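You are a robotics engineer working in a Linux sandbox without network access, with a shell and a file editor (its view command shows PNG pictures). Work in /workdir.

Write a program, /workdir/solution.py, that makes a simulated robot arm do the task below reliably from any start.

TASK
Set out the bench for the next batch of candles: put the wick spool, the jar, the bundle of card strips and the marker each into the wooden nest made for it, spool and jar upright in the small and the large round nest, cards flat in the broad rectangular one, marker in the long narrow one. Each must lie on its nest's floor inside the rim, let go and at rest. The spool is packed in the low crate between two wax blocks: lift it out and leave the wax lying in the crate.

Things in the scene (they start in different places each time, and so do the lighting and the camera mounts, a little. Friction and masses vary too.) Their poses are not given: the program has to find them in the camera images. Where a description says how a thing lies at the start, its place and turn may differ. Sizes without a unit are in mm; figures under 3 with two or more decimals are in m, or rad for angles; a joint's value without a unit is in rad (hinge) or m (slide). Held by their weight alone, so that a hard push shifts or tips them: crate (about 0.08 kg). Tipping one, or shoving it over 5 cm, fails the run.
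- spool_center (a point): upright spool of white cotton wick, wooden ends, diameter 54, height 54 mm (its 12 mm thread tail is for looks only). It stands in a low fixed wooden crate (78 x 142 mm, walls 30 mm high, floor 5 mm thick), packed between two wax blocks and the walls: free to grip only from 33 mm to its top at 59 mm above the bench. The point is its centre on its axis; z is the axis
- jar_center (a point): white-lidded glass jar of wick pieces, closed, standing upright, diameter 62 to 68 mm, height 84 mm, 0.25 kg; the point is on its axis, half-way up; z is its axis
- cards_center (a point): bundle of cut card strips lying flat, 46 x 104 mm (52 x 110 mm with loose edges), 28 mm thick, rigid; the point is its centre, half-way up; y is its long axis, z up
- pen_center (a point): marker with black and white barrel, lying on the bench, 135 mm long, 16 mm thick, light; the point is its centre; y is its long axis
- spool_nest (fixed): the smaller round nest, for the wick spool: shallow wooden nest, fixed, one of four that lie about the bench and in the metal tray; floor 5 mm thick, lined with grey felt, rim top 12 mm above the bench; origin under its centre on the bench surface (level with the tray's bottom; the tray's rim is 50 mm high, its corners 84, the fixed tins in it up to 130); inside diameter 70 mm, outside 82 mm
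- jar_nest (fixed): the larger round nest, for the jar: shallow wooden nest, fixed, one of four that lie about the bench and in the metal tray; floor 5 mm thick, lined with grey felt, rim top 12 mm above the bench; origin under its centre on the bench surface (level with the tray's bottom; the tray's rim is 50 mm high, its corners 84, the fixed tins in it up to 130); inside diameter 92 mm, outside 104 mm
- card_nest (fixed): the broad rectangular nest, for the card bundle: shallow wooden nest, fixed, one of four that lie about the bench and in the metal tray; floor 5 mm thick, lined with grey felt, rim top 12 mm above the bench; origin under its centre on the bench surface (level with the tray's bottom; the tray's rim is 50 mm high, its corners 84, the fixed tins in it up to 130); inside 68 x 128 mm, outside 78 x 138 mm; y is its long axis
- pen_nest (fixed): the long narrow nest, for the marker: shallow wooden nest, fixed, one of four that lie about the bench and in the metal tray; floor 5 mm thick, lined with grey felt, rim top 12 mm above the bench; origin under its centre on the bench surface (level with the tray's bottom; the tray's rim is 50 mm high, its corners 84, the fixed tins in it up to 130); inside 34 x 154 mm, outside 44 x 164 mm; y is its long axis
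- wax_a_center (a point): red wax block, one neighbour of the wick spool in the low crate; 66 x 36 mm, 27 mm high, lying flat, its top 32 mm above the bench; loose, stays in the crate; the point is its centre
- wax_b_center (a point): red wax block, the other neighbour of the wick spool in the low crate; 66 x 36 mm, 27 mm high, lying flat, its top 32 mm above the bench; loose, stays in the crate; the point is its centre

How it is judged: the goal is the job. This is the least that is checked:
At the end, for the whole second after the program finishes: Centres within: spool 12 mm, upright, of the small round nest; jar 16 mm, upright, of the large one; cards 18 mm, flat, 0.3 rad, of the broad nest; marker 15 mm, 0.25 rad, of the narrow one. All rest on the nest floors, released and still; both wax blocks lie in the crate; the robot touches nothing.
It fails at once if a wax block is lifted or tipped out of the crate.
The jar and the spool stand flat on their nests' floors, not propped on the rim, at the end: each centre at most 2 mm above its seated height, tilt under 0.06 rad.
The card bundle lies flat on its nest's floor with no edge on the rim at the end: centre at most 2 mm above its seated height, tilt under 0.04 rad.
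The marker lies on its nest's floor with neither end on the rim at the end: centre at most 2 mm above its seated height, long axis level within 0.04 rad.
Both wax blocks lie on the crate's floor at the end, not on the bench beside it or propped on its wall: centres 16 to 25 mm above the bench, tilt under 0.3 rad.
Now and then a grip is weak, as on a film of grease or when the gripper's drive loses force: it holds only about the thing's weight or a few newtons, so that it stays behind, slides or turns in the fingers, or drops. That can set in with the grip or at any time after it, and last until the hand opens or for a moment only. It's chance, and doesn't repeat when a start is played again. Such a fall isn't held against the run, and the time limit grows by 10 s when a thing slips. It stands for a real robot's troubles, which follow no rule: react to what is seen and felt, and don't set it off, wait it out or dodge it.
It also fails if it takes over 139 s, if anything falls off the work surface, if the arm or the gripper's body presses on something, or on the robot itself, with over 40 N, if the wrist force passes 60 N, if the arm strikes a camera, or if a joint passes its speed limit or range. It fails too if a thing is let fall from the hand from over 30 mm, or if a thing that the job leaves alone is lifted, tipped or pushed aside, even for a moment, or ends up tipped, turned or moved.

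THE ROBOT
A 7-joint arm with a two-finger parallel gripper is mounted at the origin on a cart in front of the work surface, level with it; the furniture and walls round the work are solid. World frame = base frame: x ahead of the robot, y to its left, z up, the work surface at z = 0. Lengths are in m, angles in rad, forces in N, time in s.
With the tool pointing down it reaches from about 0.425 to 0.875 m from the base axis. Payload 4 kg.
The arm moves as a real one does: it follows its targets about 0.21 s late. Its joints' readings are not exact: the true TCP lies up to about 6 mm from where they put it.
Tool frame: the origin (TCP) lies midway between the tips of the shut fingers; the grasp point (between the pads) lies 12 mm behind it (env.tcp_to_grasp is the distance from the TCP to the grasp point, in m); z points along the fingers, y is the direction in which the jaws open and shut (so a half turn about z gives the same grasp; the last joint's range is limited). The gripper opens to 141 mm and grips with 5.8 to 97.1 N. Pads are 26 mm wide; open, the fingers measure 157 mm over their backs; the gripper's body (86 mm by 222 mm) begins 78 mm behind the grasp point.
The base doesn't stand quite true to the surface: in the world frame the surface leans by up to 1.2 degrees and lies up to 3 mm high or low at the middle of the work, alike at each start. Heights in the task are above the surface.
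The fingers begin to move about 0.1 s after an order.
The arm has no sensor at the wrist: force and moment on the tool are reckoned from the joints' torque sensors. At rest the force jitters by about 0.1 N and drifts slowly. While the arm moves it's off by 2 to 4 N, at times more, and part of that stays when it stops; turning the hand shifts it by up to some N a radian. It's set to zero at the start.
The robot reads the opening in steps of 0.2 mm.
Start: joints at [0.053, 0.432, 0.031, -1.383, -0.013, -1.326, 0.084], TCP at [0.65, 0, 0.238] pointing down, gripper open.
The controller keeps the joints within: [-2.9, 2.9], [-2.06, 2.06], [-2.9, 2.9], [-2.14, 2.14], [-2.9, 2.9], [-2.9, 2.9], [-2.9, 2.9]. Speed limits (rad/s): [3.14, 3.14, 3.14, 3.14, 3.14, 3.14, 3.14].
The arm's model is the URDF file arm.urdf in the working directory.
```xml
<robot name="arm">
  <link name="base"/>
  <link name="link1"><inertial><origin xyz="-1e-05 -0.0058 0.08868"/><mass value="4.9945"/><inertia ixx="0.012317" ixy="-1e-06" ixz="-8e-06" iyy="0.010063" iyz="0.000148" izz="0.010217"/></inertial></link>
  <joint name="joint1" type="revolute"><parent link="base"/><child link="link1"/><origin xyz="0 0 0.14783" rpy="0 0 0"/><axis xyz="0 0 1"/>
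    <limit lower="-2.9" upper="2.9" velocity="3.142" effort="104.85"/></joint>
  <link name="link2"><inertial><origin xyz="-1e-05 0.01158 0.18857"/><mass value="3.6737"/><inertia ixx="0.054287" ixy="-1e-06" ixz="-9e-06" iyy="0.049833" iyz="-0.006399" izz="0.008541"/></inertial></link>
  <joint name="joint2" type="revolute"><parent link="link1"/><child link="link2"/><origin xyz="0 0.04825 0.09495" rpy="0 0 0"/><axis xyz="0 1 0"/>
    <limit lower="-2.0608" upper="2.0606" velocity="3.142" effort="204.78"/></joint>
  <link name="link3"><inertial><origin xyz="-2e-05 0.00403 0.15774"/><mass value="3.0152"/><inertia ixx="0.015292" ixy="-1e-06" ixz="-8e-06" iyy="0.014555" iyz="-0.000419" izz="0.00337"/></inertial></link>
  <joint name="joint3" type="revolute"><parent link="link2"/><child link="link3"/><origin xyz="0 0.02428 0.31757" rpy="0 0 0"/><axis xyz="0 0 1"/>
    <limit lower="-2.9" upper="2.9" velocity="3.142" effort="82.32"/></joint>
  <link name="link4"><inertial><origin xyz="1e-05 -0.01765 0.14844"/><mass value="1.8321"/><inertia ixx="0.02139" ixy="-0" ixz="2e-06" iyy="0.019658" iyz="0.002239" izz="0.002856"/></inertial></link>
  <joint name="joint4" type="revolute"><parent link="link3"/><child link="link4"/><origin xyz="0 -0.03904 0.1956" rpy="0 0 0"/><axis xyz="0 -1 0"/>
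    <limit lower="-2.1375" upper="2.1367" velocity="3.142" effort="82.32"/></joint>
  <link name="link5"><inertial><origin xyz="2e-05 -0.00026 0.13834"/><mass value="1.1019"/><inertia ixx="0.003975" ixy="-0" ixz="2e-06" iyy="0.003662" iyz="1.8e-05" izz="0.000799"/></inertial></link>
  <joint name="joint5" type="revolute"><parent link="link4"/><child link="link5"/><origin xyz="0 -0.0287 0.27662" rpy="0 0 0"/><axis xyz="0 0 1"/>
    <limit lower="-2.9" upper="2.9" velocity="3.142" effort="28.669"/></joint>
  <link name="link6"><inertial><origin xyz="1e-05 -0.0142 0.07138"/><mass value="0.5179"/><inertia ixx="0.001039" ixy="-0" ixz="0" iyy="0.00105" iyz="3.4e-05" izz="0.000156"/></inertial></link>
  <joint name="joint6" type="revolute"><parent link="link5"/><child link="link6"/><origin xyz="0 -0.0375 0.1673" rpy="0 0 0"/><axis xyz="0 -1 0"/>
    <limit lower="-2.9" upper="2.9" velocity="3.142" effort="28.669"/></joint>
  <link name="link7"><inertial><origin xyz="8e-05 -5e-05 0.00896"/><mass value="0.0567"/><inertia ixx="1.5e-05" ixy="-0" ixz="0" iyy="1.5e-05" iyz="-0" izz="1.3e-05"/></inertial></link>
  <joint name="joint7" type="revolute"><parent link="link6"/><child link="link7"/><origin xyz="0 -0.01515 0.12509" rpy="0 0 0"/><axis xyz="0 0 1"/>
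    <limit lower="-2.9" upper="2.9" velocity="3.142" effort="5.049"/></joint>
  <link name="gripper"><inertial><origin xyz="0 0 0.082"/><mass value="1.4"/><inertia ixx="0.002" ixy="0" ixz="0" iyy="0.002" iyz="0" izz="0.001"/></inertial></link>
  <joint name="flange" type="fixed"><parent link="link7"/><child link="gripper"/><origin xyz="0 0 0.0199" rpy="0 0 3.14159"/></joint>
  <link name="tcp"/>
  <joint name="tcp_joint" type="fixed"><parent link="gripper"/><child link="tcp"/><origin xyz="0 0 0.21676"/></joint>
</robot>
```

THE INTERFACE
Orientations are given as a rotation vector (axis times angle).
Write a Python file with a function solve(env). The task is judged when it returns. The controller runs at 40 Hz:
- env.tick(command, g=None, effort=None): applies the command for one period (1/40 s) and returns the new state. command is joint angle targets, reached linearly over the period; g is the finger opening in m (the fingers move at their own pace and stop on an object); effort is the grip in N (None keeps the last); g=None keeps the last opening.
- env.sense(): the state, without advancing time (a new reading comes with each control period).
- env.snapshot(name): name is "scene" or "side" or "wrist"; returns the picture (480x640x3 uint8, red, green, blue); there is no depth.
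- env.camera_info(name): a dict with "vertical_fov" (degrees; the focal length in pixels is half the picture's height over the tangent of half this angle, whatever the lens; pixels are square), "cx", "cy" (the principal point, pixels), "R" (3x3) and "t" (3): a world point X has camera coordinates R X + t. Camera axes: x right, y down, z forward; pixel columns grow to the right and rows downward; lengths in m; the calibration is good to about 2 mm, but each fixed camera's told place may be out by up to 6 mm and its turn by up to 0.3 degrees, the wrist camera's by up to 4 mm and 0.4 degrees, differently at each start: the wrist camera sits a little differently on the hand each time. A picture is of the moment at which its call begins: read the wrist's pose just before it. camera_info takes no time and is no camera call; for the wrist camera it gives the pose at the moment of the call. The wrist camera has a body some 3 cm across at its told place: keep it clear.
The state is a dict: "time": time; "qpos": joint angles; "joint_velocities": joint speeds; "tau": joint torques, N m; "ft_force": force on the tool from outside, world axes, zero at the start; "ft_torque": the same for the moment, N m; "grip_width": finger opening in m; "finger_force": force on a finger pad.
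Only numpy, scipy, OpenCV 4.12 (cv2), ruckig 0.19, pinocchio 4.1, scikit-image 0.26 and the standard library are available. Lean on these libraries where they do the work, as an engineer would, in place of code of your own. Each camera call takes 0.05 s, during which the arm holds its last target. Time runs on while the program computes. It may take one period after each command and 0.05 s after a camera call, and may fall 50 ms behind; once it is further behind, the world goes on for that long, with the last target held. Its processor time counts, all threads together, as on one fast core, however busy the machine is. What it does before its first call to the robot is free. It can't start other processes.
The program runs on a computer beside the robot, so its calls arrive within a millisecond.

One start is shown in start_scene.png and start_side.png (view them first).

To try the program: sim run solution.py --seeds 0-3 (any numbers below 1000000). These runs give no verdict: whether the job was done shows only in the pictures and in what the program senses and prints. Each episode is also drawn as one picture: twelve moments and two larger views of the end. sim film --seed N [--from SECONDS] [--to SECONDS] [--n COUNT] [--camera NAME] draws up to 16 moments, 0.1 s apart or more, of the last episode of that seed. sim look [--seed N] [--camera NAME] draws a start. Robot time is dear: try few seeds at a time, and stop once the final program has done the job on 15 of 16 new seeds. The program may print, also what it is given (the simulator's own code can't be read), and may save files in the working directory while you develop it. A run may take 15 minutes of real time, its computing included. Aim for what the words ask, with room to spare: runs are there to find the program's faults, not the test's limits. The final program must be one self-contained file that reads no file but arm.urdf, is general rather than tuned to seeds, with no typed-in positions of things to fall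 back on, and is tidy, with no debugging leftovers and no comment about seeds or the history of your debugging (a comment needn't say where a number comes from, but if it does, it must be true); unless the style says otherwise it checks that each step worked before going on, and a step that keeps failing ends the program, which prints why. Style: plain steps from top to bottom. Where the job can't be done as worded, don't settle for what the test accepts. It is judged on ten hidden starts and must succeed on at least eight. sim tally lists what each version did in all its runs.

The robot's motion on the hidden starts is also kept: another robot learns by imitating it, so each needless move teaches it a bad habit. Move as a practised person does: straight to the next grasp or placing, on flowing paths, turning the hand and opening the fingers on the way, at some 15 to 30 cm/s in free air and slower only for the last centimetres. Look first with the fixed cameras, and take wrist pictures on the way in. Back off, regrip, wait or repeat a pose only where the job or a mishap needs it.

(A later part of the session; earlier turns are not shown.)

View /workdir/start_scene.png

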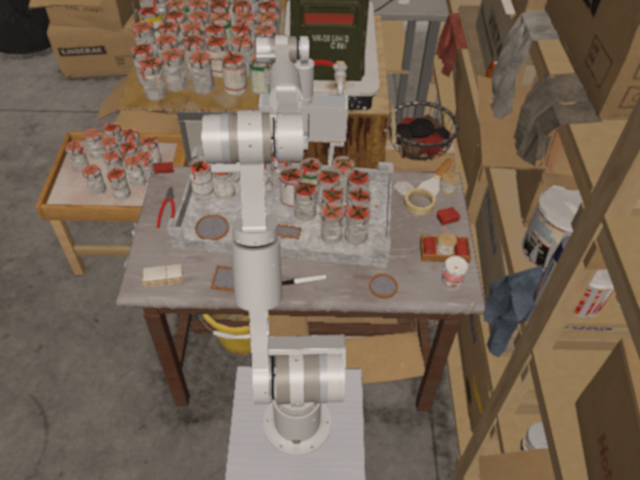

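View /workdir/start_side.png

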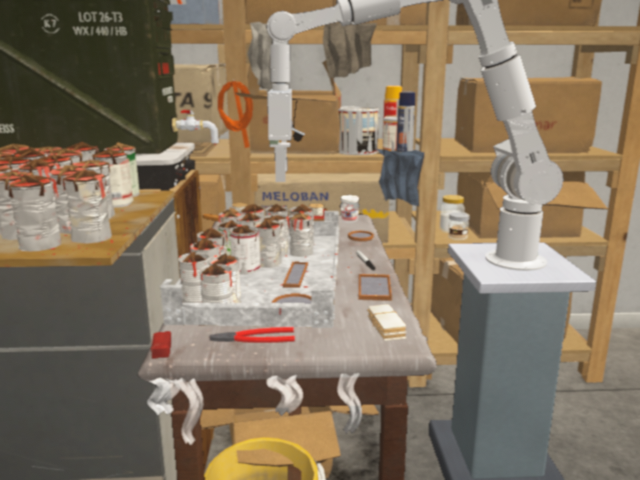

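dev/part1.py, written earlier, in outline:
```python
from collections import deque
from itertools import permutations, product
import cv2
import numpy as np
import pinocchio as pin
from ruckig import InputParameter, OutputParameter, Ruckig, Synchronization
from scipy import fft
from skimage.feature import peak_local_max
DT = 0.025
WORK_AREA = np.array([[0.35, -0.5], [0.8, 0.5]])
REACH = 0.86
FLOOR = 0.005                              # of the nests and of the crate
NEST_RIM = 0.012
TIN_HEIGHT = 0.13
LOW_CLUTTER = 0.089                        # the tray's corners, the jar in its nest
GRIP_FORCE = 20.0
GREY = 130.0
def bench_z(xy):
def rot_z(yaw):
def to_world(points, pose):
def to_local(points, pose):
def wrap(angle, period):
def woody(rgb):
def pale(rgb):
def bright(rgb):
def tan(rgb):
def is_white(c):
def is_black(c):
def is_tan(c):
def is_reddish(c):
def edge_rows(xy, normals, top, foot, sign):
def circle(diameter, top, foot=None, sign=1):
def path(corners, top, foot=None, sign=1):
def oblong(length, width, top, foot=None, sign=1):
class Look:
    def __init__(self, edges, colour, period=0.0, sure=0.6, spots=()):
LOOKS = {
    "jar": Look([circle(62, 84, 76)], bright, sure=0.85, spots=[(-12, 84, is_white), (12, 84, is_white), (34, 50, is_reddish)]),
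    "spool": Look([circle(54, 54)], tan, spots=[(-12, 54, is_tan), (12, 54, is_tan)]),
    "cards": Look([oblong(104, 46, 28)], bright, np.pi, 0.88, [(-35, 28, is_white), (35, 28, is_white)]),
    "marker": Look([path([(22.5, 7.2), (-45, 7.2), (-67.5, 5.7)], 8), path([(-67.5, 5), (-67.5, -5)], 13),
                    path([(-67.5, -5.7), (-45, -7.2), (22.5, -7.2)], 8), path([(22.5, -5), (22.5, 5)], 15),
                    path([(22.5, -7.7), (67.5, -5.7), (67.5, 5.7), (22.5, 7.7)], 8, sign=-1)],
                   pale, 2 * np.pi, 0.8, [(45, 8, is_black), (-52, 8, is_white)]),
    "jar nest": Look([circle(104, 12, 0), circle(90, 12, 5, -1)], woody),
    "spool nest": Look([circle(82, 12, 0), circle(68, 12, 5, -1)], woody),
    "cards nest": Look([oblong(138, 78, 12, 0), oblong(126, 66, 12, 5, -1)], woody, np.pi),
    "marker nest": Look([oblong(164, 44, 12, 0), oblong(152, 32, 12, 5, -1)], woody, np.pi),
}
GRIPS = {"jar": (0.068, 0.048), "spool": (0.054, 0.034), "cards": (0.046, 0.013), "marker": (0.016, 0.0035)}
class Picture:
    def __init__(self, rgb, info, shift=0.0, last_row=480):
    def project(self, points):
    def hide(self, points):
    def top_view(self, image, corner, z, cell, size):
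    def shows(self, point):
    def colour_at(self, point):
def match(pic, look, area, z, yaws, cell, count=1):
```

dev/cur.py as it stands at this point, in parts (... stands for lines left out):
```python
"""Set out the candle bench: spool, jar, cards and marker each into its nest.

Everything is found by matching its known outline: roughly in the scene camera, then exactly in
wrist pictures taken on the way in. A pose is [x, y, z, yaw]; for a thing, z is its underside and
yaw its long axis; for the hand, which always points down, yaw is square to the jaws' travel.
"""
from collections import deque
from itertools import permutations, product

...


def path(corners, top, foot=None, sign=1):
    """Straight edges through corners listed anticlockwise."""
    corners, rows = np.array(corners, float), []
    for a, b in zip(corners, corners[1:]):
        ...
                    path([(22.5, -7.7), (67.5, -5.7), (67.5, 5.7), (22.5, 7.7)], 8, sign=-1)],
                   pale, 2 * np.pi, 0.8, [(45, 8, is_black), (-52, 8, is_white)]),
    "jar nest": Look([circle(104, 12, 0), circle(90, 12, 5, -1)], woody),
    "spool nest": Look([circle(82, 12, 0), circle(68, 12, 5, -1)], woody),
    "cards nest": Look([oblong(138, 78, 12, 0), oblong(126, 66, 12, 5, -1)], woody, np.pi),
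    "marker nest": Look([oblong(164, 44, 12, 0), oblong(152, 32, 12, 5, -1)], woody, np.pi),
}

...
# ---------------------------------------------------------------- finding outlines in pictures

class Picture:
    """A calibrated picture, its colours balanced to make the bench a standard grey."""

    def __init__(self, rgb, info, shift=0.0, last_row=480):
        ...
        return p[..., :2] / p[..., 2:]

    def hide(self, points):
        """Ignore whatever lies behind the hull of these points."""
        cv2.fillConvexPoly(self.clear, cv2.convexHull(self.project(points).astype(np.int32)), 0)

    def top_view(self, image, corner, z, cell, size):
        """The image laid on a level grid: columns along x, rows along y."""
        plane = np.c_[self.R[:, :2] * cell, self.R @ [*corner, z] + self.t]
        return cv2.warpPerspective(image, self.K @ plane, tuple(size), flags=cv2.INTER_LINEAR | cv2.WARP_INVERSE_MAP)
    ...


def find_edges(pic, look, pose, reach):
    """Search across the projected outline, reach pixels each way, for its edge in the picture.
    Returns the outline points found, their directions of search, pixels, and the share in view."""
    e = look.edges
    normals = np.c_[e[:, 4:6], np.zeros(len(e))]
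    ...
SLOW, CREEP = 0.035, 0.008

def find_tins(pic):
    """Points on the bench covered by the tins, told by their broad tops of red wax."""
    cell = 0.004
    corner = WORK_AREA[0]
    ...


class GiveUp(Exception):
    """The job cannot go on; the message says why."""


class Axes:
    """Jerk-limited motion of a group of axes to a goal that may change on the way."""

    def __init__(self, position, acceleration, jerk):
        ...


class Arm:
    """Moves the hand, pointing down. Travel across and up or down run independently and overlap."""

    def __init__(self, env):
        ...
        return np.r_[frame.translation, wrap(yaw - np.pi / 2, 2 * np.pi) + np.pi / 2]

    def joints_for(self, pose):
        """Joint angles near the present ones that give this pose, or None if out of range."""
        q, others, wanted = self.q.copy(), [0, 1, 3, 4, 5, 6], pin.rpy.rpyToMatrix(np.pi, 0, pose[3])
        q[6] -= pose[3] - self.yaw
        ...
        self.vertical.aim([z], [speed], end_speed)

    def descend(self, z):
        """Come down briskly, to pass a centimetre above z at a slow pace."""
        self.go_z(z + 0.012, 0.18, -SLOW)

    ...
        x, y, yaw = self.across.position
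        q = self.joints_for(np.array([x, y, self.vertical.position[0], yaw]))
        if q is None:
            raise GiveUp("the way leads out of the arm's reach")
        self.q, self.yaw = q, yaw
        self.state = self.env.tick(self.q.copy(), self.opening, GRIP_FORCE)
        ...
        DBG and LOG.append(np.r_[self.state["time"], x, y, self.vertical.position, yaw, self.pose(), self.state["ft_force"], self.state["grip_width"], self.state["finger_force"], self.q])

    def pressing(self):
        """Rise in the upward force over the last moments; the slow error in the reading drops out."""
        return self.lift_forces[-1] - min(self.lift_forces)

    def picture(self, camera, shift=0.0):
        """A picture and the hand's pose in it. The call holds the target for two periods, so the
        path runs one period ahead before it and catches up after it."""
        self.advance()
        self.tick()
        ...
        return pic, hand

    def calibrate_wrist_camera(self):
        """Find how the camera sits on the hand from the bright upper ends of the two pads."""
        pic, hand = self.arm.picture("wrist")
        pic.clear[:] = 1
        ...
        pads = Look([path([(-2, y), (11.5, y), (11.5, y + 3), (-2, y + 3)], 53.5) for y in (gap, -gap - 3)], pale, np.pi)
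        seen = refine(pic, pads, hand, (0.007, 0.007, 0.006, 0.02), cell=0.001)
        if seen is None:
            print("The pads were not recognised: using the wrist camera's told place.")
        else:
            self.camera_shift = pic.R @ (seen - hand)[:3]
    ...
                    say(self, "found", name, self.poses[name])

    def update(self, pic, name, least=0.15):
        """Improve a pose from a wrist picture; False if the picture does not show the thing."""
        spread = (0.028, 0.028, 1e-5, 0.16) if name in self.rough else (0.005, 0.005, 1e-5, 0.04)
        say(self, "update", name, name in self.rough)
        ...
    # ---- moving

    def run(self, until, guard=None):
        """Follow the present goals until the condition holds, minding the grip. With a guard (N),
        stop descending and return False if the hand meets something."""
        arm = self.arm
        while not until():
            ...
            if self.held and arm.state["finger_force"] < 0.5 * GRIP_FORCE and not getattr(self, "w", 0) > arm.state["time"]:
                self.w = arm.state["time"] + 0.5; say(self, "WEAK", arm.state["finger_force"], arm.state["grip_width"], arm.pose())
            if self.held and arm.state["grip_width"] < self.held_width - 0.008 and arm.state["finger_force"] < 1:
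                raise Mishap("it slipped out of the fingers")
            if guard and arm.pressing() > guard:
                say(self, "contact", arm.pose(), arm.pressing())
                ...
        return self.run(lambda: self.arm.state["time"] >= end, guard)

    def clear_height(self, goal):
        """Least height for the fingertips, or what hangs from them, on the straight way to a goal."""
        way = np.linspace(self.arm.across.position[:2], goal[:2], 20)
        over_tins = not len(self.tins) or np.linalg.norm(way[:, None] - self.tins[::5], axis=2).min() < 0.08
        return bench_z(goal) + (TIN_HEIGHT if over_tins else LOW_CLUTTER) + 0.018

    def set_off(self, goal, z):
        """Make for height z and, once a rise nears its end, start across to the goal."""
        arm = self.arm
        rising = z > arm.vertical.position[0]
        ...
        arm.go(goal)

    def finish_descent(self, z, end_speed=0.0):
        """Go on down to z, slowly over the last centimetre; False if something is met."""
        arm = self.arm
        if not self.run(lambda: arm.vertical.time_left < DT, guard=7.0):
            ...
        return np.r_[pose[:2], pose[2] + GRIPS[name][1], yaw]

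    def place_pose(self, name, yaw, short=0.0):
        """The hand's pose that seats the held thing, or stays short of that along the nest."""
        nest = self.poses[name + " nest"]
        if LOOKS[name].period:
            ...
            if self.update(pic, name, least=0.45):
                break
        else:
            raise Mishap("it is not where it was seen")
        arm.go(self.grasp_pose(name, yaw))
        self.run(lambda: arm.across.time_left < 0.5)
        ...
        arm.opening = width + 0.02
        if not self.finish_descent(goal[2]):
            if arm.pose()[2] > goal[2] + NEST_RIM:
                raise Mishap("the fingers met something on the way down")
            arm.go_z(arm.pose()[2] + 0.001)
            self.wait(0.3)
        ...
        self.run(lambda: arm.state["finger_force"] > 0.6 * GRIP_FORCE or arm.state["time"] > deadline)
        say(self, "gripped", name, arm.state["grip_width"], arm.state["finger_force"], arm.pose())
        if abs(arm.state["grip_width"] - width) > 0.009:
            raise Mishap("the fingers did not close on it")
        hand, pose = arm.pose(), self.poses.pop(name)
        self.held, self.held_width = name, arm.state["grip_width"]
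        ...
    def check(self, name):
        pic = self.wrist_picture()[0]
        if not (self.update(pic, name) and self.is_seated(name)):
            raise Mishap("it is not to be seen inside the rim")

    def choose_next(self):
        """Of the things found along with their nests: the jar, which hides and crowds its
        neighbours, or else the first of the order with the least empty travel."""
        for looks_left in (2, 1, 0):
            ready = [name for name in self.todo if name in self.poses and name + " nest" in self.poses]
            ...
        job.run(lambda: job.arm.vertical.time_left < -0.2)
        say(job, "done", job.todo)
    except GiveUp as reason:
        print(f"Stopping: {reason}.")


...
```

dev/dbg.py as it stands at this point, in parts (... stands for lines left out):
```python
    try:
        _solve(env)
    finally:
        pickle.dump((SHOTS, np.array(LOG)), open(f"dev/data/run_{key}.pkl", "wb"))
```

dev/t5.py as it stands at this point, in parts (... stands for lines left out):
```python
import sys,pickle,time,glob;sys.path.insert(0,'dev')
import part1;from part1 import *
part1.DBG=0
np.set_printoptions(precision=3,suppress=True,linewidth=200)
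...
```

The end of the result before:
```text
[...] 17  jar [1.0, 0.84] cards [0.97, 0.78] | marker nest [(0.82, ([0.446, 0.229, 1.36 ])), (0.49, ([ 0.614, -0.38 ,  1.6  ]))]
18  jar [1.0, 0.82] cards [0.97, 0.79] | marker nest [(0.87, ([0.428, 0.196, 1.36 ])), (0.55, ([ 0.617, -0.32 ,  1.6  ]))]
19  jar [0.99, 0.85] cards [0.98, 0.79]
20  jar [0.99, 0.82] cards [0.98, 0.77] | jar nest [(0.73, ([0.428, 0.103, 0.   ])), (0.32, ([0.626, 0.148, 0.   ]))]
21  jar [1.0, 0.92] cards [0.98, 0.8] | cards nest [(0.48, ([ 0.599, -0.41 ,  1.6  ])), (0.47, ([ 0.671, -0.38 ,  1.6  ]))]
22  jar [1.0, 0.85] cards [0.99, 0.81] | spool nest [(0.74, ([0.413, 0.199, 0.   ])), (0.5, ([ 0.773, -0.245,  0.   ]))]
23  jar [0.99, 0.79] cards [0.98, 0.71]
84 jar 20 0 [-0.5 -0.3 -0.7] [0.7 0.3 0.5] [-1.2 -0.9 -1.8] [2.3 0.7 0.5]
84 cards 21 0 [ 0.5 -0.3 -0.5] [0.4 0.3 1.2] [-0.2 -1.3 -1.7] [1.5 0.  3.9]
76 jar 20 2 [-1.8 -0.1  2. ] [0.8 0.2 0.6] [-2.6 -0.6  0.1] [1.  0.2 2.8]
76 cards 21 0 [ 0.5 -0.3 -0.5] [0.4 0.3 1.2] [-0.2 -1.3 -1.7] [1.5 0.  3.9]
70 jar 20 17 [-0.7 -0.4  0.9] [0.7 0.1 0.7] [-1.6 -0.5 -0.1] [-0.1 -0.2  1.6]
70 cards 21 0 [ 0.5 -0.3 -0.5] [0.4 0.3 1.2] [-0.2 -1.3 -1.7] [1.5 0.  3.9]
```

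```bash
cd /workdir; cat > solution.py <<'E'
"""Set out the candle bench: spool, jar, cards and marker each into its nest.

Everything is found by matching its known outline: roughly with the fixed cameras, then exactly in
wrist pictures taken on the way in. A pose is [x, y, z, yaw]. For a thing, z is its underside and
yaw its long axis. For the hand, which always points down, z is the fingertips and yaw is square
to the jaws' travel. The steps of the job are in solve(), at the end.
"""
from collections import deque
from itertools import permutations, product

import cv2
import numpy as np
import pinocchio as pin
from ruckig import InputParameter, OutputParameter, Ruckig, Synchronization
from scipy import fft
from skimage.feature import peak_local_max

cv2.setNumThreads(1)

DT = 0.025
WORK_AREA = np.array([[0.35, -0.5], [0.8, 0.5]])   # where to search
REACH = 0.86
FLOOR = 0.005                # thickness of the floors of the nests and of the crate
NEST_RIM = 0.012
TIN_HEIGHT = 0.13
LOW_CLUTTER = 0.089          # the tallest thing apart from the tins: the jar in its nest
GRIP_FORCE = 20.0
SLOW, CREEP = 0.035, 0.008   # speeds for the last centimetre and for feeling for a floor
GREY = 130.0                 # the bench's level in a balanced picture
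HAND_ROW = 322               # the hand's body fills the wrist picture from this row down
ATTEMPTS = 4

# Per thing: its width between the jaws, and the height of the fingertips above its underside.
GRIPS = {"jar": (0.065, 0.048), "spool": (0.054, 0.032), "cards": (0.046, 0.012), "marker": (0.016, 0.0035)}

# How far a pose may be out (x, y, z, yaw), by the camera that gave it. Heights are known.
DOUBT = {"scene": (0.028, 0.028, 1e-5, 0.16), "side": (0.025, 0.05, 1e-5, 0.16), "wrist": (0.006, 0.006, 1e-5, 0.05)}


class Mishap(Exception):
    """A step did not work and may be tried again; the message says how."""


class GiveUp(Exception):
    """The job cannot go on; the message says why."""


def bench_z(xy):
    """Height of the leaning bench in the arm's own readings: a plane fitted to fingertip touches."""
    return 0.003 - 0.0142 * xy[0] - 0.0028 * xy[1]


def rot_z(yaw):
    c, s = np.cos(yaw), np.sin(yaw)
    return np.array([[c, -s, 0], [s, c, 0], [0, 0, 1]])


def to_world(points, pose):
    return points @ rot_z(pose[3]).T + pose[:3]


def to_local(points, pose):
    return (points - pose[:3]) @ rot_z(pose[3])


def nearest_turn(angle, near, period=np.pi):
    return near + (angle - near + period / 2) % period - period / 2


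# ---------------------------------------------------------------- what things look like

def woody(rgb):
    return np.log((rgb[..., 0] + 8) / (rgb[..., 1] + 8)).clip(max=0.5)


def pale(rgb):
    return np.log(rgb[..., 2] + 15)


def bright(rgb):
    return np.log(rgb[..., 2].clip(min=0.9 * GREY))


def tan(rgb):
    r, g, b = np.log(np.moveaxis(rgb, -1, 0) + 8)
    return np.minimum(g - b, 0.37 + g - r).clip(min=0)


def is_white(rgb):
    return rgb.min() > 1.05 * GREY


def is_black(rgb):
    return rgb.max() < 0.6 * GREY


def is_tan(rgb):
    return 1.22 * rgb[2] < rgb[0] < 1.3 * rgb[1] and rgb[1] > 0.75 * GREY


def is_reddish(rgb):
    return rgb[0] > 1.12 * rgb[1]


def edge_rows(xy, normals, top, foot, sign):
    """Outline samples, given in mm. A row holds x, y, the heights of the wall's top and foot, the
    outward normal, and +1 if the colour measure is higher inside or -1 if it is lower."""
    heights = np.tile([top, top if foot is None else foot], (len(xy), 1))
    return np.c_[xy / 1000, heights / 1000, normals, np.full(len(xy), sign)]


def circle(diameter, top, foot=None, sign=1):
    angles = np.linspace(0, 2 * np.pi, diameter, endpoint=False)
    normals = np.c_[np.cos(angles), np.sin(angles)]
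    return edge_rows(normals * diameter / 2, normals, top, foot, sign)


def path(corners, top, foot=None, sign=1):
    """Straight edges through corners listed anticlockwise."""
    corners, rows = np.array(corners, float), []
    for a, b in zip(corners, corners[1:]):
        length = np.linalg.norm(b - a)
        u = np.linspace(0, 1, max(int(length / 3), 4) + 2)[1:-1, None]
        normal = np.array([b[1] - a[1], a[0] - b[0]]) / length
        rows.append(edge_rows(a + u * (b - a), np.tile(normal, (len(u), 1)), top, foot, sign))
    return np.vstack(rows)


def oblong(length, width, top, foot=None, sign=1):
    corners = np.array([[1, 1], [-1, 1], [-1, -1], [1, -1], [1, 1]]) * [length / 2, width / 2]
    return path(corners, top, foot, sign)


class Look:
    def __init__(self, edges, colour, period=0.0, sure=0.6, spots=()):
        self.edges = np.vstack(edges)
        self.colour = colour    # the measure in which the outline stands out
        self.period = period    # the turn after which it looks the same, 0 if round
        self.sure = sure        # least match score for a find anywhere on the bench
        self.spots = spots      # (mm along the long axis, or toward the camera if round; mm up; colour test)
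        self.top = np.median(self.edges[:, 2])
        self.radius = np.linalg.norm(self.edges[:, :2], axis=1).max()


MARKER = [path([(22.5, 7.2), (-45, 7.2), (-67.5, 5.7)], 8), path([(-67.5, 5), (-67.5, -5)], 13),
          path([(-67.5, -5.7), (-45, -7.2), (22.5, -7.2)], 8), path([(22.5, -5), (22.5, 5)], 15),
          path([(22.5, -7.7), (67.5, -5.7), (67.5, 5.7), (22.5, 7.7)], 8, sign=-1)]

LOOKS = {
    "jar": Look([circle(62, 84)], bright, 0, 0.85, [(0, 84, is_white), (34, 50, is_reddish)]),
    "spool": Look([circle(54, 54)], tan, 0, 0.6, [(-12, 54, is_tan), (12, 54, is_tan)]),
    "cards": Look([oblong(104, 46, 28)], bright, np.pi, 0.88, [(-35, 28, is_white), (35, 28, is_white)]),
    "marker": Look(MARKER, pale, 2 * np.pi, 0.8, [(45, 8, is_black), (-52, 8, is_white)]),
    "jar nest": Look([circle(104, 12, 0), circle(90, 12, 5, -1)], woody),
    "spool nest": Look([circle(82, 12, 0), circle(68, 12, 5, -1)], woody),
    "cards nest": Look([oblong(138, 78, 12, 0), oblong(126, 66, 12, 5, -1)], woody, np.pi),
    "marker nest": Look([oblong(164, 44, 12, 0), oblong(152, 32, 12, 5, -1)], woody, np.pi),
}
NESTS = [name + " nest" for name in GRIPS]


# ---------------------------------------------------------------- finding outlines in pictures

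class Picture:
    """A calibrated picture, its colours balanced to make the bench a standard grey."""

    def __init__(self, rgb, info, shift=0.0, last_row=480):
        f = rgb.shape[0] / 2 / np.tan(np.radians(info["vertical_fov"]) / 2)
        self.K = np.array([[f, 0, info["cx"]], [0, f, info["cy"]], [0, 0, 1]])
        self.R, self.t = np.asarray(info["R"]), np.asarray(info["t"]) + shift
        self.eye = -self.R.T @ self.t
        self.rgb = rgb.astype(np.float32)
        self.clear = np.ones(rgb.shape[:2], np.uint8)
        self.clear[last_row:] = 0
        grid = (WORK_AREA[0], 0.0, 0.01, (45, 100))
        bench = self.top_view(self.rgb, *grid)[self.top_view(self.clear, *grid) > 0]
        tint = np.median(bench / (bench[:, 1:2] + 1), axis=0)
        self.rgb *= GREY / (tint * np.median(bench[:, 1]))

    def project(self, points):
        p = (points @ self.R.T + self.t) @ self.K.T
        return p[..., :2] / p[..., 2:]

    def hide(self, points):
        """Ignore whatever lies behind the hull of these points."""
        cv2.fillConvexPoly(self.clear, cv2.convexHull(self.project(points).astype(np.int32)), 0)

    def shows(self, point):
        u, v = self.project(point).astype(int)
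        return 0 <= u < self.clear.shape[1] and 0 <= v < self.clear.shape[0] and self.clear[v, u]

    def colour_at(self, point):
        return cv2.getRectSubPix(self.rgb, (5, 3), tuple(self.project(point))).mean((0, 1))

    def top_view(self, image, corner, z, cell, size):
        """The image laid on a level grid: columns along x, rows along y."""
        plane = np.c_[self.R[:, :2] * cell, self.R @ [*corner, z] + self.t]
        return cv2.warpPerspective(image, self.K @ plane, tuple(size), flags=cv2.INTER_LINEAR | cv2.WARP_INVERSE_MAP)


def match(pic, look, area, z, yaws, cell, count=1):
    """The best (score, pose) pairs for an outline centred in an area. Its normals are correlated
    with the picture's edge directions, both as complex numbers; a perfect match scores 1."""
    e = look.edges
    half = int(look.radius / cell) + 3
    cols, rows = ((area[1] - area[0]) / cell).astype(int) + 1
    size = [fft.next_fast_len(int(n) + 2 * half) for n in (cols, rows)]
    grid = (area[0] - half * cell, z + look.top, cell, size)
    shade = look.colour(pic.top_view(pic.rgb, *grid))
    slope = (cv2.Sobel(shade, -1, 1, 0) + 1j * cv2.Sobel(shade, -1, 0, 1)) / 8
    slope *= cv2.erode(pic.top_view(pic.clear, *grid), np.ones((5, 5))) / np.maximum(abs(slope), 0.04)
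    spectrum, scores = fft.fft2(slope), []
    for turn in np.exp(1j * np.asarray(yaws)):
        at = np.rint((e[:, 0] + 1j * e[:, 1]) * turn / cell + half * (1 + 1j))
        template = np.zeros(slope.shape, np.complex64)
        np.add.at(template, (at.imag.astype(int), at.real.astype(int)), -e[:, 6] * (e[:, 4] + 1j * e[:, 5]) * turn)
        scores.append(fft.ifft2(spectrum * fft.fft2(template).conj()).real[:rows, :cols] / len(e))
    scores = np.array(scores)
    best = scores.max(0)
    if count == 1:
        peaks = [np.unravel_index(best.argmax(), best.shape)]
    else:
        peaks = peak_local_max(best, int(0.02 / cell), num_peaks=count, exclude_border=False)
    return [(best[r, c], np.r_[area[0] + [c * cell, r * cell], z, yaws[scores[:, r, c].argmax()]]) for r, c in peaks]


def find(pic, look, area=WORK_AREA, strictness=1.0):
    """Poses, best first, at which something with this look lies on the bench within reach."""
    yaws = np.arange(0, look.period, 0.08) if look.period else [0.0]
    poses = []
    for score, pose in match(pic, look, area, bench_z(area.mean(0)), yaws, 0.003, count=10):
        to_eye = pic.eye - pose[:3]
        if not look.period:
            pose[3] = np.arctan2(to_eye[1], to_eye[0])
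        sides_show = np.hypot(*to_eye[:2]) > 0.6 * to_eye[2]
        colours_fit = (test(pic.colour_at(to_world(np.array([x, 0, up]) / 1000, pose)))
                       for x, up, test in look.spots if sides_show or up / 1000 >= look.top)
        if score > strictness * look.sure and np.hypot(*pose[:2]) < REACH and all(colours_fit):
            poses.append(np.r_[pose[:2], bench_z(pose), pose[3]])
    return poses


def find_edges(pic, look, pose, reach):
    """Search across the projected outline, reach pixels each way, for its edge in the picture.
    Returns the outline points found, their directions of search, their pixels, and the share in view."""
    e = look.edges
    normals = np.c_[e[:, 4:6], np.zeros(len(e))]
    wall_shows = np.sum((to_local(pic.eye, pose) - e[:, :3]) * normals, 1) * e[:, 6] > 0
    points = np.c_[e[:, :2], np.where(wall_shows, e[:, 3], e[:, 2])]
    uv = pic.project(to_world(points, pose))
    along = pic.project(to_world(points + 0.001 * np.cross([0, 0, 1], normals), pose)) - uv
    across = np.c_[-along[:, 1], along[:, 0]] / np.linalg.norm(along, axis=1)[:, None]
    steps = np.arange(-reach - 1.5, reach + 1.6, 0.5)
    lines = (uv[:, None] + steps[:, None] * across[:, None]).astype(np.float32)
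    shade = look.colour(cv2.remap(pic.rgb, lines, None, cv2.INTER_LINEAR))
    fall = (shade[:, :-4] - shade[:, 4:]) * e[:, 6:]
    peak = fall[:, 1:-1].argmax(1) + 1
    a, b, c = (fall[np.arange(len(e)), peak + k] for k in (-1, 0, 1))
    offset = steps[peak + 2] + 0.25 * (a - c) / np.minimum(a - 2 * b + c, -1e-6)
    in_view = cv2.remap(pic.clear, lines, None, cv2.INTER_NEAREST).all(1)
    found = in_view & (b > 0.06) & (b >= np.maximum(a, c))
    return points[found], across[found], (uv + offset[:, None] * across)[found], in_view.mean()


def refine(pic, look, guess, doubt, least=0.15, cell=0.002):
    """Fit the outline near a guess that may be out by doubt (x, y, z, yaw). What the picture does not
    show stays as guessed. Returns the pose, or None if under the least share of the outline agrees."""
    doubt = np.asarray(doubt)
    area = guess[:2] + np.array([[-1], [1]]) * doubt[:2]
    turns, lifts = int(doubt[3] / 0.05) if look.period else 0, int(doubt[2] / (2 * cell))
    yaws = guess[3] + 0.05 * np.arange(-turns, turns + 1)
    starts = [match(pic, look, area, guess[2] + 2 * cell * k, yaws, cell)[0] for k in range(-lifts, lifts + 1)]
    pose = max(starts, key=lambda s: s[0] - 0.02 * np.linalg.norm((s[1] - guess) / doubt))[1]
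    pull = (3 / doubt) ** 2
    for reach in (4, 2.5):
        points, across, seen, in_view = find_edges(pic, look, pose, reach)

        def misfit(x):
            return np.sum((pic.project(to_world(points, x)) - seen) * across, 1)

        J = np.array([misfit(pose + 1e-5 * d) - misfit(pose) for d in np.eye(4)]).T / 1e-5
        J[:, 3] *= look.period > 0
        for _ in range(4):
            r = misfit(pose)
            weighted = J.T / (1 + r ** 2)
            pose = pose - np.linalg.solve(weighted @ J + np.diag(pull), weighted @ r + pull * (pose - guess))
    agreed = np.sum(abs(misfit(pose)) < 1.5) / len(look.edges)
    return pose if agreed > max(least, 0.5 * in_view) else None


def find_tins(pic):
    """Points on the bench covered by the tins, told by their broad tops of red wax."""
    cell = 0.004
    top = pic.top_view(pic.rgb, WORK_AREA[0], 0.1, cell, (130, 250))
    red = cv2.blur((top[..., 0] > 1.3 * top[..., 1]).astype(np.float32), (9, 9)) > 0.4
    return WORK_AREA[0] + np.argwhere(red)[::5, ::-1] * cell


# ---------------------------------------------------------------- the arm

class Axes:
    """Jerk-limited motion of a group of axes to a goal that may change on the way."""

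    def __init__(self, position, acceleration):
        n = len(position)
        self.planner, self.state, self.out = Ruckig(n, DT), InputParameter(n), OutputParameter(n)
        self.state.current_position = list(position)
        self.state.synchronization = Synchronization.Phase
        self.acceleration = np.array(acceleration)
        self.aim(position, [1.0] * n)

    @property
    def position(self):
        return np.array(self.state.current_position)

    def aim(self, goal, speeds, end_speed=0.0, haste=1.0):
        self.state.target_position, self.state.target_velocity = list(goal), [end_speed] * len(goal)
        self.state.max_velocity = list(speeds)
        self.state.max_acceleration = list(haste * self.acceleration)
        self.state.max_jerk = list(5 * haste ** 2 * self.acceleration)
        self.time_left = np.inf

    def advance(self):
        self.planner.update(self.state, self.out)
        self.out.pass_to_input(self.state)
        self.time_left = self.out.trajectory.duration - self.out.time


class Arm:
    """Moves the hand, pointing down. Travel across and up or down run independently and overlap."""

    def __init__(self, env):
        self.env = env
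        self.model = pin.buildModelFromUrdf("arm.urdf")
        self.data, self.tcp = self.model.createData(), self.model.getFrameId("tcp")
        self.state = env.sense()
        self.q = np.array(self.state["qpos"])
        self.elbow = self.q[2]
        start = self.pose()
        self.yaw = start[3]
        self.across = Axes(start[[0, 1, 3]], [0.7, 0.7, 3.0])
        self.vertical = Axes(start[2:3], [0.7])
        self.opening = self.state["grip_width"]
        self.upward_forces = deque(maxlen=10)

    def frame(self, q):
        pin.framesForwardKinematics(self.model, self.data, q)
        return self.data.oMf[self.tcp]

    def pose(self):
        frame = self.frame(np.array(self.env.sense()["qpos"]))
        yaw = np.arctan2(frame.rotation[1, 0], frame.rotation[0, 0])
        return np.r_[frame.translation, nearest_turn(yaw, np.pi / 2, 2 * np.pi)]

    def joints_for(self, pose):
        """Joint angles near the present ones that give this pose, or None if out of range."""
        q, others, wanted = self.q.copy(), [0, 1, 3, 4, 5, 6], pin.rpy.rpyToMatrix(np.pi, 0, pose[3])
        q[6] -= pose[3] - self.yaw
        # Close to the base, swinging the elbow out keeps joint 4 off its limit.
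        near = np.clip((0.62 - np.hypot(*pose[:2])) / 0.22, 0, 1)
        q[2] = self.elbow - 0.65 * near ** 2 * (3 - 2 * near)
        for _ in range(30):
            J = pin.computeFrameJacobian(self.model, self.data, q, self.tcp, pin.LOCAL_WORLD_ALIGNED)
            frame = self.frame(q)
            error = np.r_[pose[:3] - frame.translation, pin.log3(wanted @ frame.rotation.T)]
            if abs(error).max() < 1e-6:
                return q if np.all(abs(q) < self.model.upperPositionLimit - 0.01) else None
            step = np.linalg.solve(J[:, others], error)
            q[others] += step / max(1, abs(step).max() / 0.3)
        return None

    def turn_for(self, pose):
        """The pose's yaw or its half turn. The first keeps the wrist camera on the left, away from
        the shelves; the second is for when the last joint cannot turn that far."""
        for yaw in (pose[3], pose[3] - np.pi):
            if self.joints_for(np.r_[pose[:3], yaw + 0.1]) is not None:
                return yaw
        raise GiveUp(f"the place {pose[:2].round(3)} is out of the arm's reach")

    def go(self, pose):
        way = abs(pose[:2] - self.across.position[:2]) + 1e-6
        self.across.aim(pose[[0, 1, 3]], [*(0.28 * np.maximum(way / np.linalg.norm(way), 0.3)), 1.3])

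    def go_z(self, z, speed=0.25, end_speed=0.0):
        self.vertical.aim([z], [speed], end_speed)

    def descend(self, z):
        """Come down briskly, to pass a centimetre above z at a slow pace."""
        self.go_z(z + 0.012, 0.18, -SLOW)

    def stop_descent(self):
        self.vertical.aim(self.pose()[2:3], [0.25], haste=3.0)

    def advance(self):
        self.across.advance()
        self.vertical.advance()

    def tick(self):
        self.advance()
        x, y, yaw = self.across.position
        q = self.joints_for(np.array([x, y, self.vertical.position[0], yaw]))
        if q is None:
            raise GiveUp("the way leads out of the arm's reach")
        self.q, self.yaw = q, yaw
        self.state = self.env.tick(q.copy(), self.opening, GRIP_FORCE)
        self.upward_forces.append(self.state["ft_force"][2])

    def pressing(self):
        """Rise in the upward force over the last moments; the slow error in the reading drops out."""
        return self.upward_forces[-1] - min(self.upward_forces)

    def picture(self, camera, shift=0.0):
        """A picture and the hand's pose in it. The call holds the target for two periods, so the
        path runs one period ahead before it and catches up after it."""
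        self.advance()
        self.tick()
        hand, info = self.pose(), self.env.camera_info(camera)
        rgb = self.env.snapshot(camera)
        self.advance()
        return Picture(rgb, info, shift, HAND_ROW if camera == "wrist" else len(rgb)), hand


# ---------------------------------------------------------------- the job

class Job:
    def __init__(self, env):
        self.arm = Arm(env)
        self.poses = {}                   # of the things and nests found so far
        self.seen_by = {}                 # the camera that gave each pose
        self.scene_error = np.zeros(2)    # the scene camera's error, learnt from the wrist camera
        self.camera_shift = np.zeros(3)   # the wrist camera's error on the hand
        self.tins = None
        self.crate = None                 # where the spool was first seen
        self.held = None                  # name of the thing in the hand
        self.in_hand = None               # its pose relative to the hand

    # ---- looking

    def wrist_picture(self):
        pic, hand = self.arm.picture("wrist", self.camera_shift)
        gap = self.arm.state["grip_width"] / 2
        for side in (-1, 1):
            finger = list(product((-0.014, 0.014), (side * gap, side * (gap + 0.011)), (0.0, 0.09)))
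            pic.hide(to_world(np.array(finger), hand))
        return pic, hand

    def calibrate_wrist_camera(self):
        """Find how the camera sits on the hand from the bright upper ends of the two pads."""
        pic, hand = self.arm.picture("wrist")
        pic.clear[:] = 1
        gap = self.arm.state["grip_width"] * 1000 / 2
        ends = [path([(-2, y), (11.5, y), (11.5, y + 3), (-2, y + 3)], 53.5) for y in (gap, -gap - 3)]
        seen = refine(pic, Look(ends, pale, np.pi), hand, (0.007, 0.007, 0.006, 0.02), cell=0.001)
        if seen is None:
            print("The pads were not recognised: using the wrist camera's told place.")
        else:
            self.camera_shift = pic.R @ (seen - hand)[:3]

    def note(self, name, pose, camera):
        """Record a find. A thing over the floor of the crate or of a nest stands that much higher."""
        if name == "spool" and self.crate is None:
            self.crate = pose
        floors = [self.poses[n] for n in NESTS if n in self.poses] + ([self.crate] if name == "spool" else [])
        raised = name in GRIPS and any(np.linalg.norm((pose - floor)[:2]) < 0.035 for floor in floors)
        self.poses[name], self.seen_by[name] = pose + [0, 0, FLOOR * raised, 0], camera

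    def forget(self, name):
        self.seen_by.pop(name, None)
        return self.poses.pop(name, None)

    def look_with_scene_camera(self, strictness=1.0):
        """Look for whatever has not been seen from above yet."""
        wanted = [name for name in LOOKS if self.seen_by.get(name) in (None, "side") and name != self.held]
        if wanted:
            pic = self.arm.picture("scene")[0]
            for name in wanted:
                for pose in find(pic, LOOKS[name], strictness=strictness)[:1]:
                    self.note(name, pose - [*self.scene_error, 0, 0], "scene")

    def update(self, pic, name, least=0.15):
        """Improve a pose from a wrist picture; False if the picture does not show the thing."""
        pose = refine(pic, LOOKS[name], self.poses[name], DOUBT[self.seen_by[name]], least)
        if pose is None:
            return False
        if self.seen_by[name] == "scene":
            error = 0.7 * (self.poses[name] - pose)[:2]
            self.scene_error += error
            for other, camera in self.seen_by.items():
                if camera == "scene":
                    self.poses[other][:2] -= error
        self.poses[name], self.seen_by[name] = pose, "wrist"
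        return True

    def look_in_passing(self, pic):
        """Measure the nests that an empty-handed wrist picture happens to show."""
        for nest in NESTS:
            if self.seen_by.get(nest) in ("scene", "side") and pic.shows(self.poses[nest][:3]):
                self.update(pic, nest, least=0.5)

    def look_while_holding(self):
        """One wrist picture for both whether the thing has slid in the hand and where its nest is."""
        pic, hand = self.wrist_picture()
        look = LOOKS[self.held]
        expected = np.r_[to_world(self.in_hand[:3], hand), hand[3] + self.in_hand[3]]
        seen = refine(pic, look, expected, (0.007, 0.007, 0.013, 0.04))
        if seen is not None:
            offset = to_local(seen[:3], hand) * [1, 0, 1]
            slide = offset - self.in_hand[:3]
            if abs(slide[0]) > 0.003 or slide[2] < -0.003:
                print(f"The {self.held} has slid by {np.linalg.norm(slide) * 1000:.0f} mm in the fingers.")
                self.in_hand[:3] = offset
        outline = look.edges[:, :3] * [1.08, 1.12, 1]
        pic.hide(to_world(np.r_[outline, outline * [1, 1, 0]], expected if seen is None else seen))
        self.update(pic, self.held + " nest")

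    def survey(self):
        """Look with all three cameras before moving; the arm hides some nests from the scene camera."""
        self.look_with_scene_camera()
        self.calibrate_wrist_camera()
        pic = self.wrist_picture()[0]
        self.tins = find_tins(pic)
        self.look_in_passing(pic)
        for nest in NESTS:
            if nest not in self.poses:
                for pose in find(pic, LOOKS[nest])[:1]:
                    self.note(nest, pose, "wrist")
                    self.update(pic, nest)
        pic = self.arm.picture("side")[0]
        for nest in NESTS:
            if nest not in self.poses:
                for pose in find(pic, LOOKS[nest], strictness=1.1)[:1]:
                    self.note(nest, pose, "side")

    # ---- moving

    def run(self, until, guard=None):
        """Follow the present goals until the condition holds, minding the grip. With a guard (N),
        stop descending and return False if the hand meets something."""
        arm = self.arm
        while not until():
            arm.tick()
            if self.held and arm.state["grip_width"] < arm.opening + 0.003 and arm.state["finger_force"] < 1:
                raise Mishap("it slipped out of the fingers")
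            if guard and arm.pressing() > guard:
                arm.stop_descent()
                return False
        return True

    def wait(self, seconds):
        end = self.arm.state["time"] + seconds
        self.run(lambda: self.arm.state["time"] >= end)

    def clear_height(self, goal):
        """Least height for the fingertips, or what hangs from them, on the straight way to a goal."""
        way = np.linspace(self.arm.across.position[:2], goal[:2], 20)
        over_tins = not len(self.tins) or np.linalg.norm(way[:, None] - self.tins, axis=2).min() < 0.08
        return bench_z(goal) + (TIN_HEIGHT if over_tins else LOW_CLUTTER) + 0.018

    def set_off(self, goal, z):
        """Make for height z and, once a rise nears its end, start across to the goal."""
        arm = self.arm
        rising = z > arm.vertical.position[0]
        arm.go_z(z, 0.25 if rising else 0.1)
        if rising:
            self.run(lambda: arm.vertical.time_left < 0.55)
        arm.go(goal)

    def finish_descent(self, z, end_speed=0.0):
        """Go on down to z, slowly over the last centimetre; False if something is met."""
        arm = self.arm
        if not self.run(lambda: arm.vertical.time_left < DT, guard=7.0):
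            return False
        arm.go_z(z, 1.01 * SLOW, end_speed)
        return self.run(lambda: arm.vertical.time_left < (DT if end_speed else -0.1), guard=4.0)

    def grasp_pose(self, name, yaw):
        pose = self.poses[name]
        return np.r_[pose[:2], pose[2] + GRIPS[name][1], nearest_turn(pose[3], yaw) if LOOKS[name].period else yaw]

    def place_pose(self, name, yaw, short=0.0):
        """The hand's pose that seats the held thing, or stays short of that along the nest."""
        nest = self.poses[name + " nest"]
        if LOOKS[name].period:
            yaw = nearest_turn(nest[3], yaw)
        outward = rot_z(yaw)[:, 0] * np.sign(np.sin(yaw) * nest[1])
        return np.r_[nest[:3] + [0, 0, FLOOR] - rot_z(yaw) @ self.in_hand[:3] - short * outward, yaw]

    # ---- the steps

    def choose_next(self, todo):
        """Of the things found along with their nests: the jar, which hides and crowds its
        neighbours, or else the first of the order with the least empty travel."""
        def ready():
            found = [name for name in todo if name in self.poses and name + " nest" in self.poses]
            # A nest seen only from the side is best approached from the right, in full view.
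            return [name for name in found if self.seen_by[name + " nest"] != "side"
                    or self.poses[name][1] < self.poses[name + " nest"][1]] or found

        def empty_travel(order):
            starts = [self.arm.across.position] + [self.poses[name + " nest"] for name in order]
            return sum(np.linalg.norm(a[:2] - self.poses[name][:2]) for a, name in zip(starts, order))

        self.look_from_aside(until=ready)
        return "jar" if "jar" in ready() else min(permutations(ready()), key=empty_travel)[0]

    def reach_for(self, name):
        """Bring the open fingers down around the thing."""
        arm, width = self.arm, GRIPS[name][0]
        goal = self.grasp_pose(name, np.pi / 2)
        goal[3] = yaw = arm.turn_for(goal)
        self.set_off(goal, max(self.clear_height(goal), self.poses[name][2] + LOOKS[name].top + 0.07))
        self.run(lambda: arm.across.time_left < 1.2 and arm.vertical.position[0] > LOW_CLUTTER + 0.01)
        arm.opening = max(width + 0.03, 0.07)

        # Come down only once a wrist picture has shown the thing, and look again on the way down.
        for time_left in (0.5, 0.25, -0.2):
            self.run(lambda: arm.across.time_left < time_left)
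            pic = self.wrist_picture()[0]
            self.look_in_passing(pic)
            if self.update(pic, name, least=0.45):
                break
        else:
            raise Mishap("it is not where it was seen")
        arm.go(self.grasp_pose(name, yaw))
        self.run(lambda: arm.across.time_left < 0.5)
        arm.descend(goal[2])
        self.wait(0.35)
        pic = self.wrist_picture()[0]
        self.update(pic, name)
        self.look_in_passing(pic)
        arm.go(self.grasp_pose(name, yaw))
        arm.opening = width + 0.022
        if not self.finish_descent(goal[2]):
            if arm.pose()[2] > goal[2] + NEST_RIM:
                raise Mishap("the fingers met something on the way down")
            arm.go_z(arm.pose()[2] + 0.001)
            self.wait(0.3)

    def grip(self, name):
        """Close on the thing, and close again if the grip feels weak."""
        arm, width = self.arm, GRIPS[name][0]
        for _ in range(2):
            arm.opening = 0.0
            self.look_with_scene_camera()
            deadline = arm.state["time"] + 0.7
            self.run(lambda: arm.state["finger_force"] > 0.8 * GRIP_FORCE or arm.state["time"] > deadline)
            if abs(arm.state["grip_width"] - width) > 0.007:
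                raise Mishap("the fingers did not close on it")
            if arm.state["finger_force"] > 0.8 * GRIP_FORCE:
                break
            print(f"The grip on the {name} is weak.")
            arm.opening = width + 0.02
            self.wait(0.4)
        else:
            raise Mishap("the grip stays weak")
        # If the thing drops, fingers that close only a little further cannot strike its top.
        arm.opening = arm.state["grip_width"] - 0.008
        hand, pose = arm.pose(), self.forget(name)
        self.held = name
        self.in_hand = np.r_[to_local(pose[:3], hand) * [1, 0, 1], nearest_turn(0, pose[3] - hand[3])]

    def carry_to_nest(self, name):
        """Lift the thing straight out, carry it across and set it down in its nest."""
        arm, nest = self.arm, name + " nest"
        goal = self.place_pose(name, np.pi / 2)
        yaw = arm.turn_for(goal)
        # Far out to the side, the lip of the tray's end wall can hang over the end of the
        # marker's nest: there the marker comes in on a slant.
        short = 0.012 if name == "marker" and abs(goal[1]) > 0.25 else 0.0
        self.set_off(self.place_pose(name, yaw, short), self.clear_height(goal) - self.in_hand[2])
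        self.run(lambda: arm.across.time_left < 0.55)
        self.look_while_holding()
        arm.go(self.place_pose(name, yaw, short))
        self.run(lambda: arm.across.time_left < 0.45)

        # The fingers have no room to open inside the marker's nest, so they never go below a rim.
        above_rim = self.poses[nest][2] + NEST_RIM + 0.0015
        arm.descend(max(self.place_pose(name, yaw)[2], above_rim))
        for _ in range(2):
            self.wait(0.3)
            self.look_while_holding()
            arm.go(self.place_pose(name, yaw, short))
            if self.seen_by[nest] == "wrist":
                break
        goal = self.place_pose(name, yaw)
        arm.descend(max(goal[2], above_rim))
        if short:
            self.run(lambda: arm.vertical.position[0] < above_rim + 0.035)
            arm.go(goal)
        if goal[2] < above_rim + 0.002:
            self.finish_descent(max(goal[2], above_rim))
        elif self.finish_descent(goal[2] + 0.0005, -CREEP):
            arm.go_z(max(goal[2] - 0.006, above_rim), 1.01 * CREEP)
            self.run(lambda: arm.vertical.time_left < -0.2, guard=2.0)

    def let_go(self, name):
        """Open the fingers, start upward, and see that the thing lies inside the rim."""
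        arm, hand = self.arm, self.arm.pose()
        where = to_world(self.in_hand[:3], hand)
        self.note(name, np.r_[where[:2], bench_z(where), hand[3] + self.in_hand[3]], "wrist")
        self.held = None
        arm.opening = arm.state["grip_width"] + 0.014
        opened = arm.state["time"] + 0.3
        self.look_with_scene_camera()
        self.run(lambda: arm.state["time"] >= opened)
        arm.go_z(bench_z(hand) + LOW_CLUTTER + 0.04)
        self.wait(0.2)
        if not self.update(self.wrist_picture()[0], name) or self.room_in_nest(name) < 0:
            raise Mishap("it is not to be seen inside the rim")

    def room_in_nest(self, name):
        """The least gap between the thing, as last seen, and its nest's rim; negative if not inside."""
        nest = LOOKS[name + " nest"]
        outline = to_local(to_world(LOOKS[name].edges[:, :3], self.poses[name]), self.poses[name + " nest"])[:, :2]
        inside = abs(nest.edges[nest.edges[:, 6] < 0, :2]).max(0) + 0.002
        return (inside - abs(outline)).min() if nest.period else inside[0] - np.linalg.norm(outline, axis=1).max()

    # ---- after a mishap

    def look_from_aside(self, until):
        """Swing the arm to one end of the bench, then the other, so that the scene camera sees
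        what it hid; no further than it takes for the condition to hold."""
        arm = self.arm
        ends = (0.35, -0.35) if arm.across.position[1] < -0.25 else (-0.35, 0.35)
        for y in ends:
            if until():
                return
            self.set_off(np.array([0.58, y, 0, np.pi / 2]), 0.18)
            self.run(lambda: arm.across.time_left < -0.1)
            self.look_with_scene_camera(strictness=0.9)
        if not until():
            raise GiveUp("hidden or fallen over: " + ", ".join(name for name in LOOKS if name not in self.poses))

    def find_again(self, name):
        """Find a thing from above where it was last, or else with the scene camera."""
        arm = self.arm
        last = arm.pose() if self.held else self.forget(name)
        above = np.r_[last[:3], arm.across.position[2]]
        self.held = None
        arm.opening = GRIPS[name][0] + 0.022
        if arm.vertical.state.current_velocity[0] < 0:
            arm.stop_descent()
            self.wait(0.25)
        arm.go(above)
        arm.go_z(0.18)
        self.run(lambda: arm.vertical.position[0] > 0.15)
        arm.opening = 0.12
        self.run(lambda: max(arm.across.time_left, arm.vertical.time_left) < -0.2)
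        pic = self.wrist_picture()[0]
        for pose in find(pic, LOOKS[name], np.clip(last[:2] + [[-0.2], [0.2]], *WORK_AREA), strictness=0.7):
            self.note(name, pose, "wrist")
            if self.update(pic, name, least=0.45):
                return
        self.forget(name)
        self.look_with_scene_camera(strictness=0.9)
        self.look_from_aside(until=lambda: name in self.poses)


def put_in_nest(job, name):
    for _ in range(ATTEMPTS):
        try:
            job.reach_for(name)
            job.grip(name)
            job.carry_to_nest(name)
            job.let_go(name)
            return
        except Mishap as mishap:
            print(f"{job.arm.state['time']:.1f} s, {name}: {mishap}.")
            job.find_again(name)
            if job.seen_by[name] == "wrist" and job.room_in_nest(name) >= 0:
                return
    raise GiveUp(f"the {name} is not in its nest after {ATTEMPTS} attempts")


def solve(env):
    job = Job(env)
    todo = list(GRIPS)
    try:
        job.survey()
        while todo:
            name = job.choose_next(todo)
            put_in_nest(job, name)
            todo.remove(name)
            print(f"The {name} is in its nest, {job.room_in_nest(name) * 1000:.0f} mm from the rim.")
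        job.run(lambda: job.arm.vertical.time_left < -0.2)
    except GiveUp as reason:
        print(f"Stopping: {reason}.")
E
cat > dev/dbg.py <<'E'


import pickle
LOG, SHOTS = [], []
_tick, _pic, _solve = Arm.tick, Arm.picture, solve
def tick(self):
    _tick(self); s = self.state
    LOG.append(np.r_[s["time"], self.across.position[:2], self.vertical.position, self.yaw, self.pose(), s["ft_force"], s["grip_width"], s["finger_force"], self.q])
def picture(self, camera, shift=0.0):
    pic, hand = _pic(self, camera, shift)
    SHOTS.append(dict(cam=camera, hand=hand, s=self.state, img=pic.rgb.clip(0,255).astype(np.uint8), info=dict(R=pic.R, t=pic.t, cx=pic.K[0,2], cy=pic.K[1,2], vertical_fov=2*np.degrees(np.arctan(240/pic.K[0,0]))), shift=0))
    return pic, hand
Arm.tick, Arm.picture = tick, picture
def solve(env):
    key = int(abs(env.camera_info("scene")["t"][1]) * 1e7)
    print("key", key)
    try:
        _solve(env)
    finally:
        pickle.dump((SHOTS, np.array(LOG)), open(f"dev/data/run_{key}.pkl", "wb"))
E
cat > dev/go.sh <<'E'
cd /workdir; cat solution.py dev/dbg.py $2 > dev/cur.py; sim run dev/cur.py --seeds $1 > dev/out.txt; cat dev/out.txt >> dev/all.txt
grep -v -E "printed" dev/out.txt | sed -E 's/.*\{(.wrist_N.*)\}/  \1/; s/^ *The (.*) is in its nest, (.*) mm from the rim./@\1 \2/' | tr '\n' '~' | sed 's/~@/ | /g; s/~ *key/ key/g' | tr '~' '\n' | cut -c1-220
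E
sed -i 's/^import part1;from part1 import \*/sys.path.insert(0,".");import solution as part1;from solution import */' dev/t5.py; python dev/t5.py | sed 's/\[[^]]*\]//g' | grep -v "jar 1  spool 1  cards 1  marker 1"; bash dev/go.sh 0,7,100,101
```

```text
5  jar 1  spool 1  cards 0  marker 1 
7  jar 1  spool 1  cards 1  marker 0 
13  jar 1  spool 1  cards 1  marker 0 
seed 0: ran (33.47 s, 0.24 s of it while the program computed)
  'wrist_N': 13.12, 'joint_speed': 0.49 key 4186357 | jar 15 | cards 11 | spool 8 | marker 9
seed 7: ran (32.86 s, 0.18 s of it while the program computed)
  'wrist_N': 14.94, 'joint_speed': 0.58 key 4469196 | jar 15 | cards 11 | marker 9 | spool 8
seed 100: ran (33.74 s, 0.24 s of it while the program computed)
  'wrist_N': 12.1, 'joint_speed': 0.49 key 4222124 | jar 15 | spool 8 | cards 11 | marker 9
seed 101: ran (36.39 s, 0.17 s of it while the program computed)
  'wrist_N': 13.8, 'joint_speed': 0.49 key 4390663 | jar 15 | marker 9 | spool 8 | cards 11
seed 0 drawn, picture: /workdir/pics/film_47_0.png
seed 7 drawn, picture: /workdir/pics/film_47_7.png
seed 100 drawn, picture: /workdir/pics/film_47_100.png
seed 101 drawn, picture: /workdir/pics/film_47_101.png
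4 run
```

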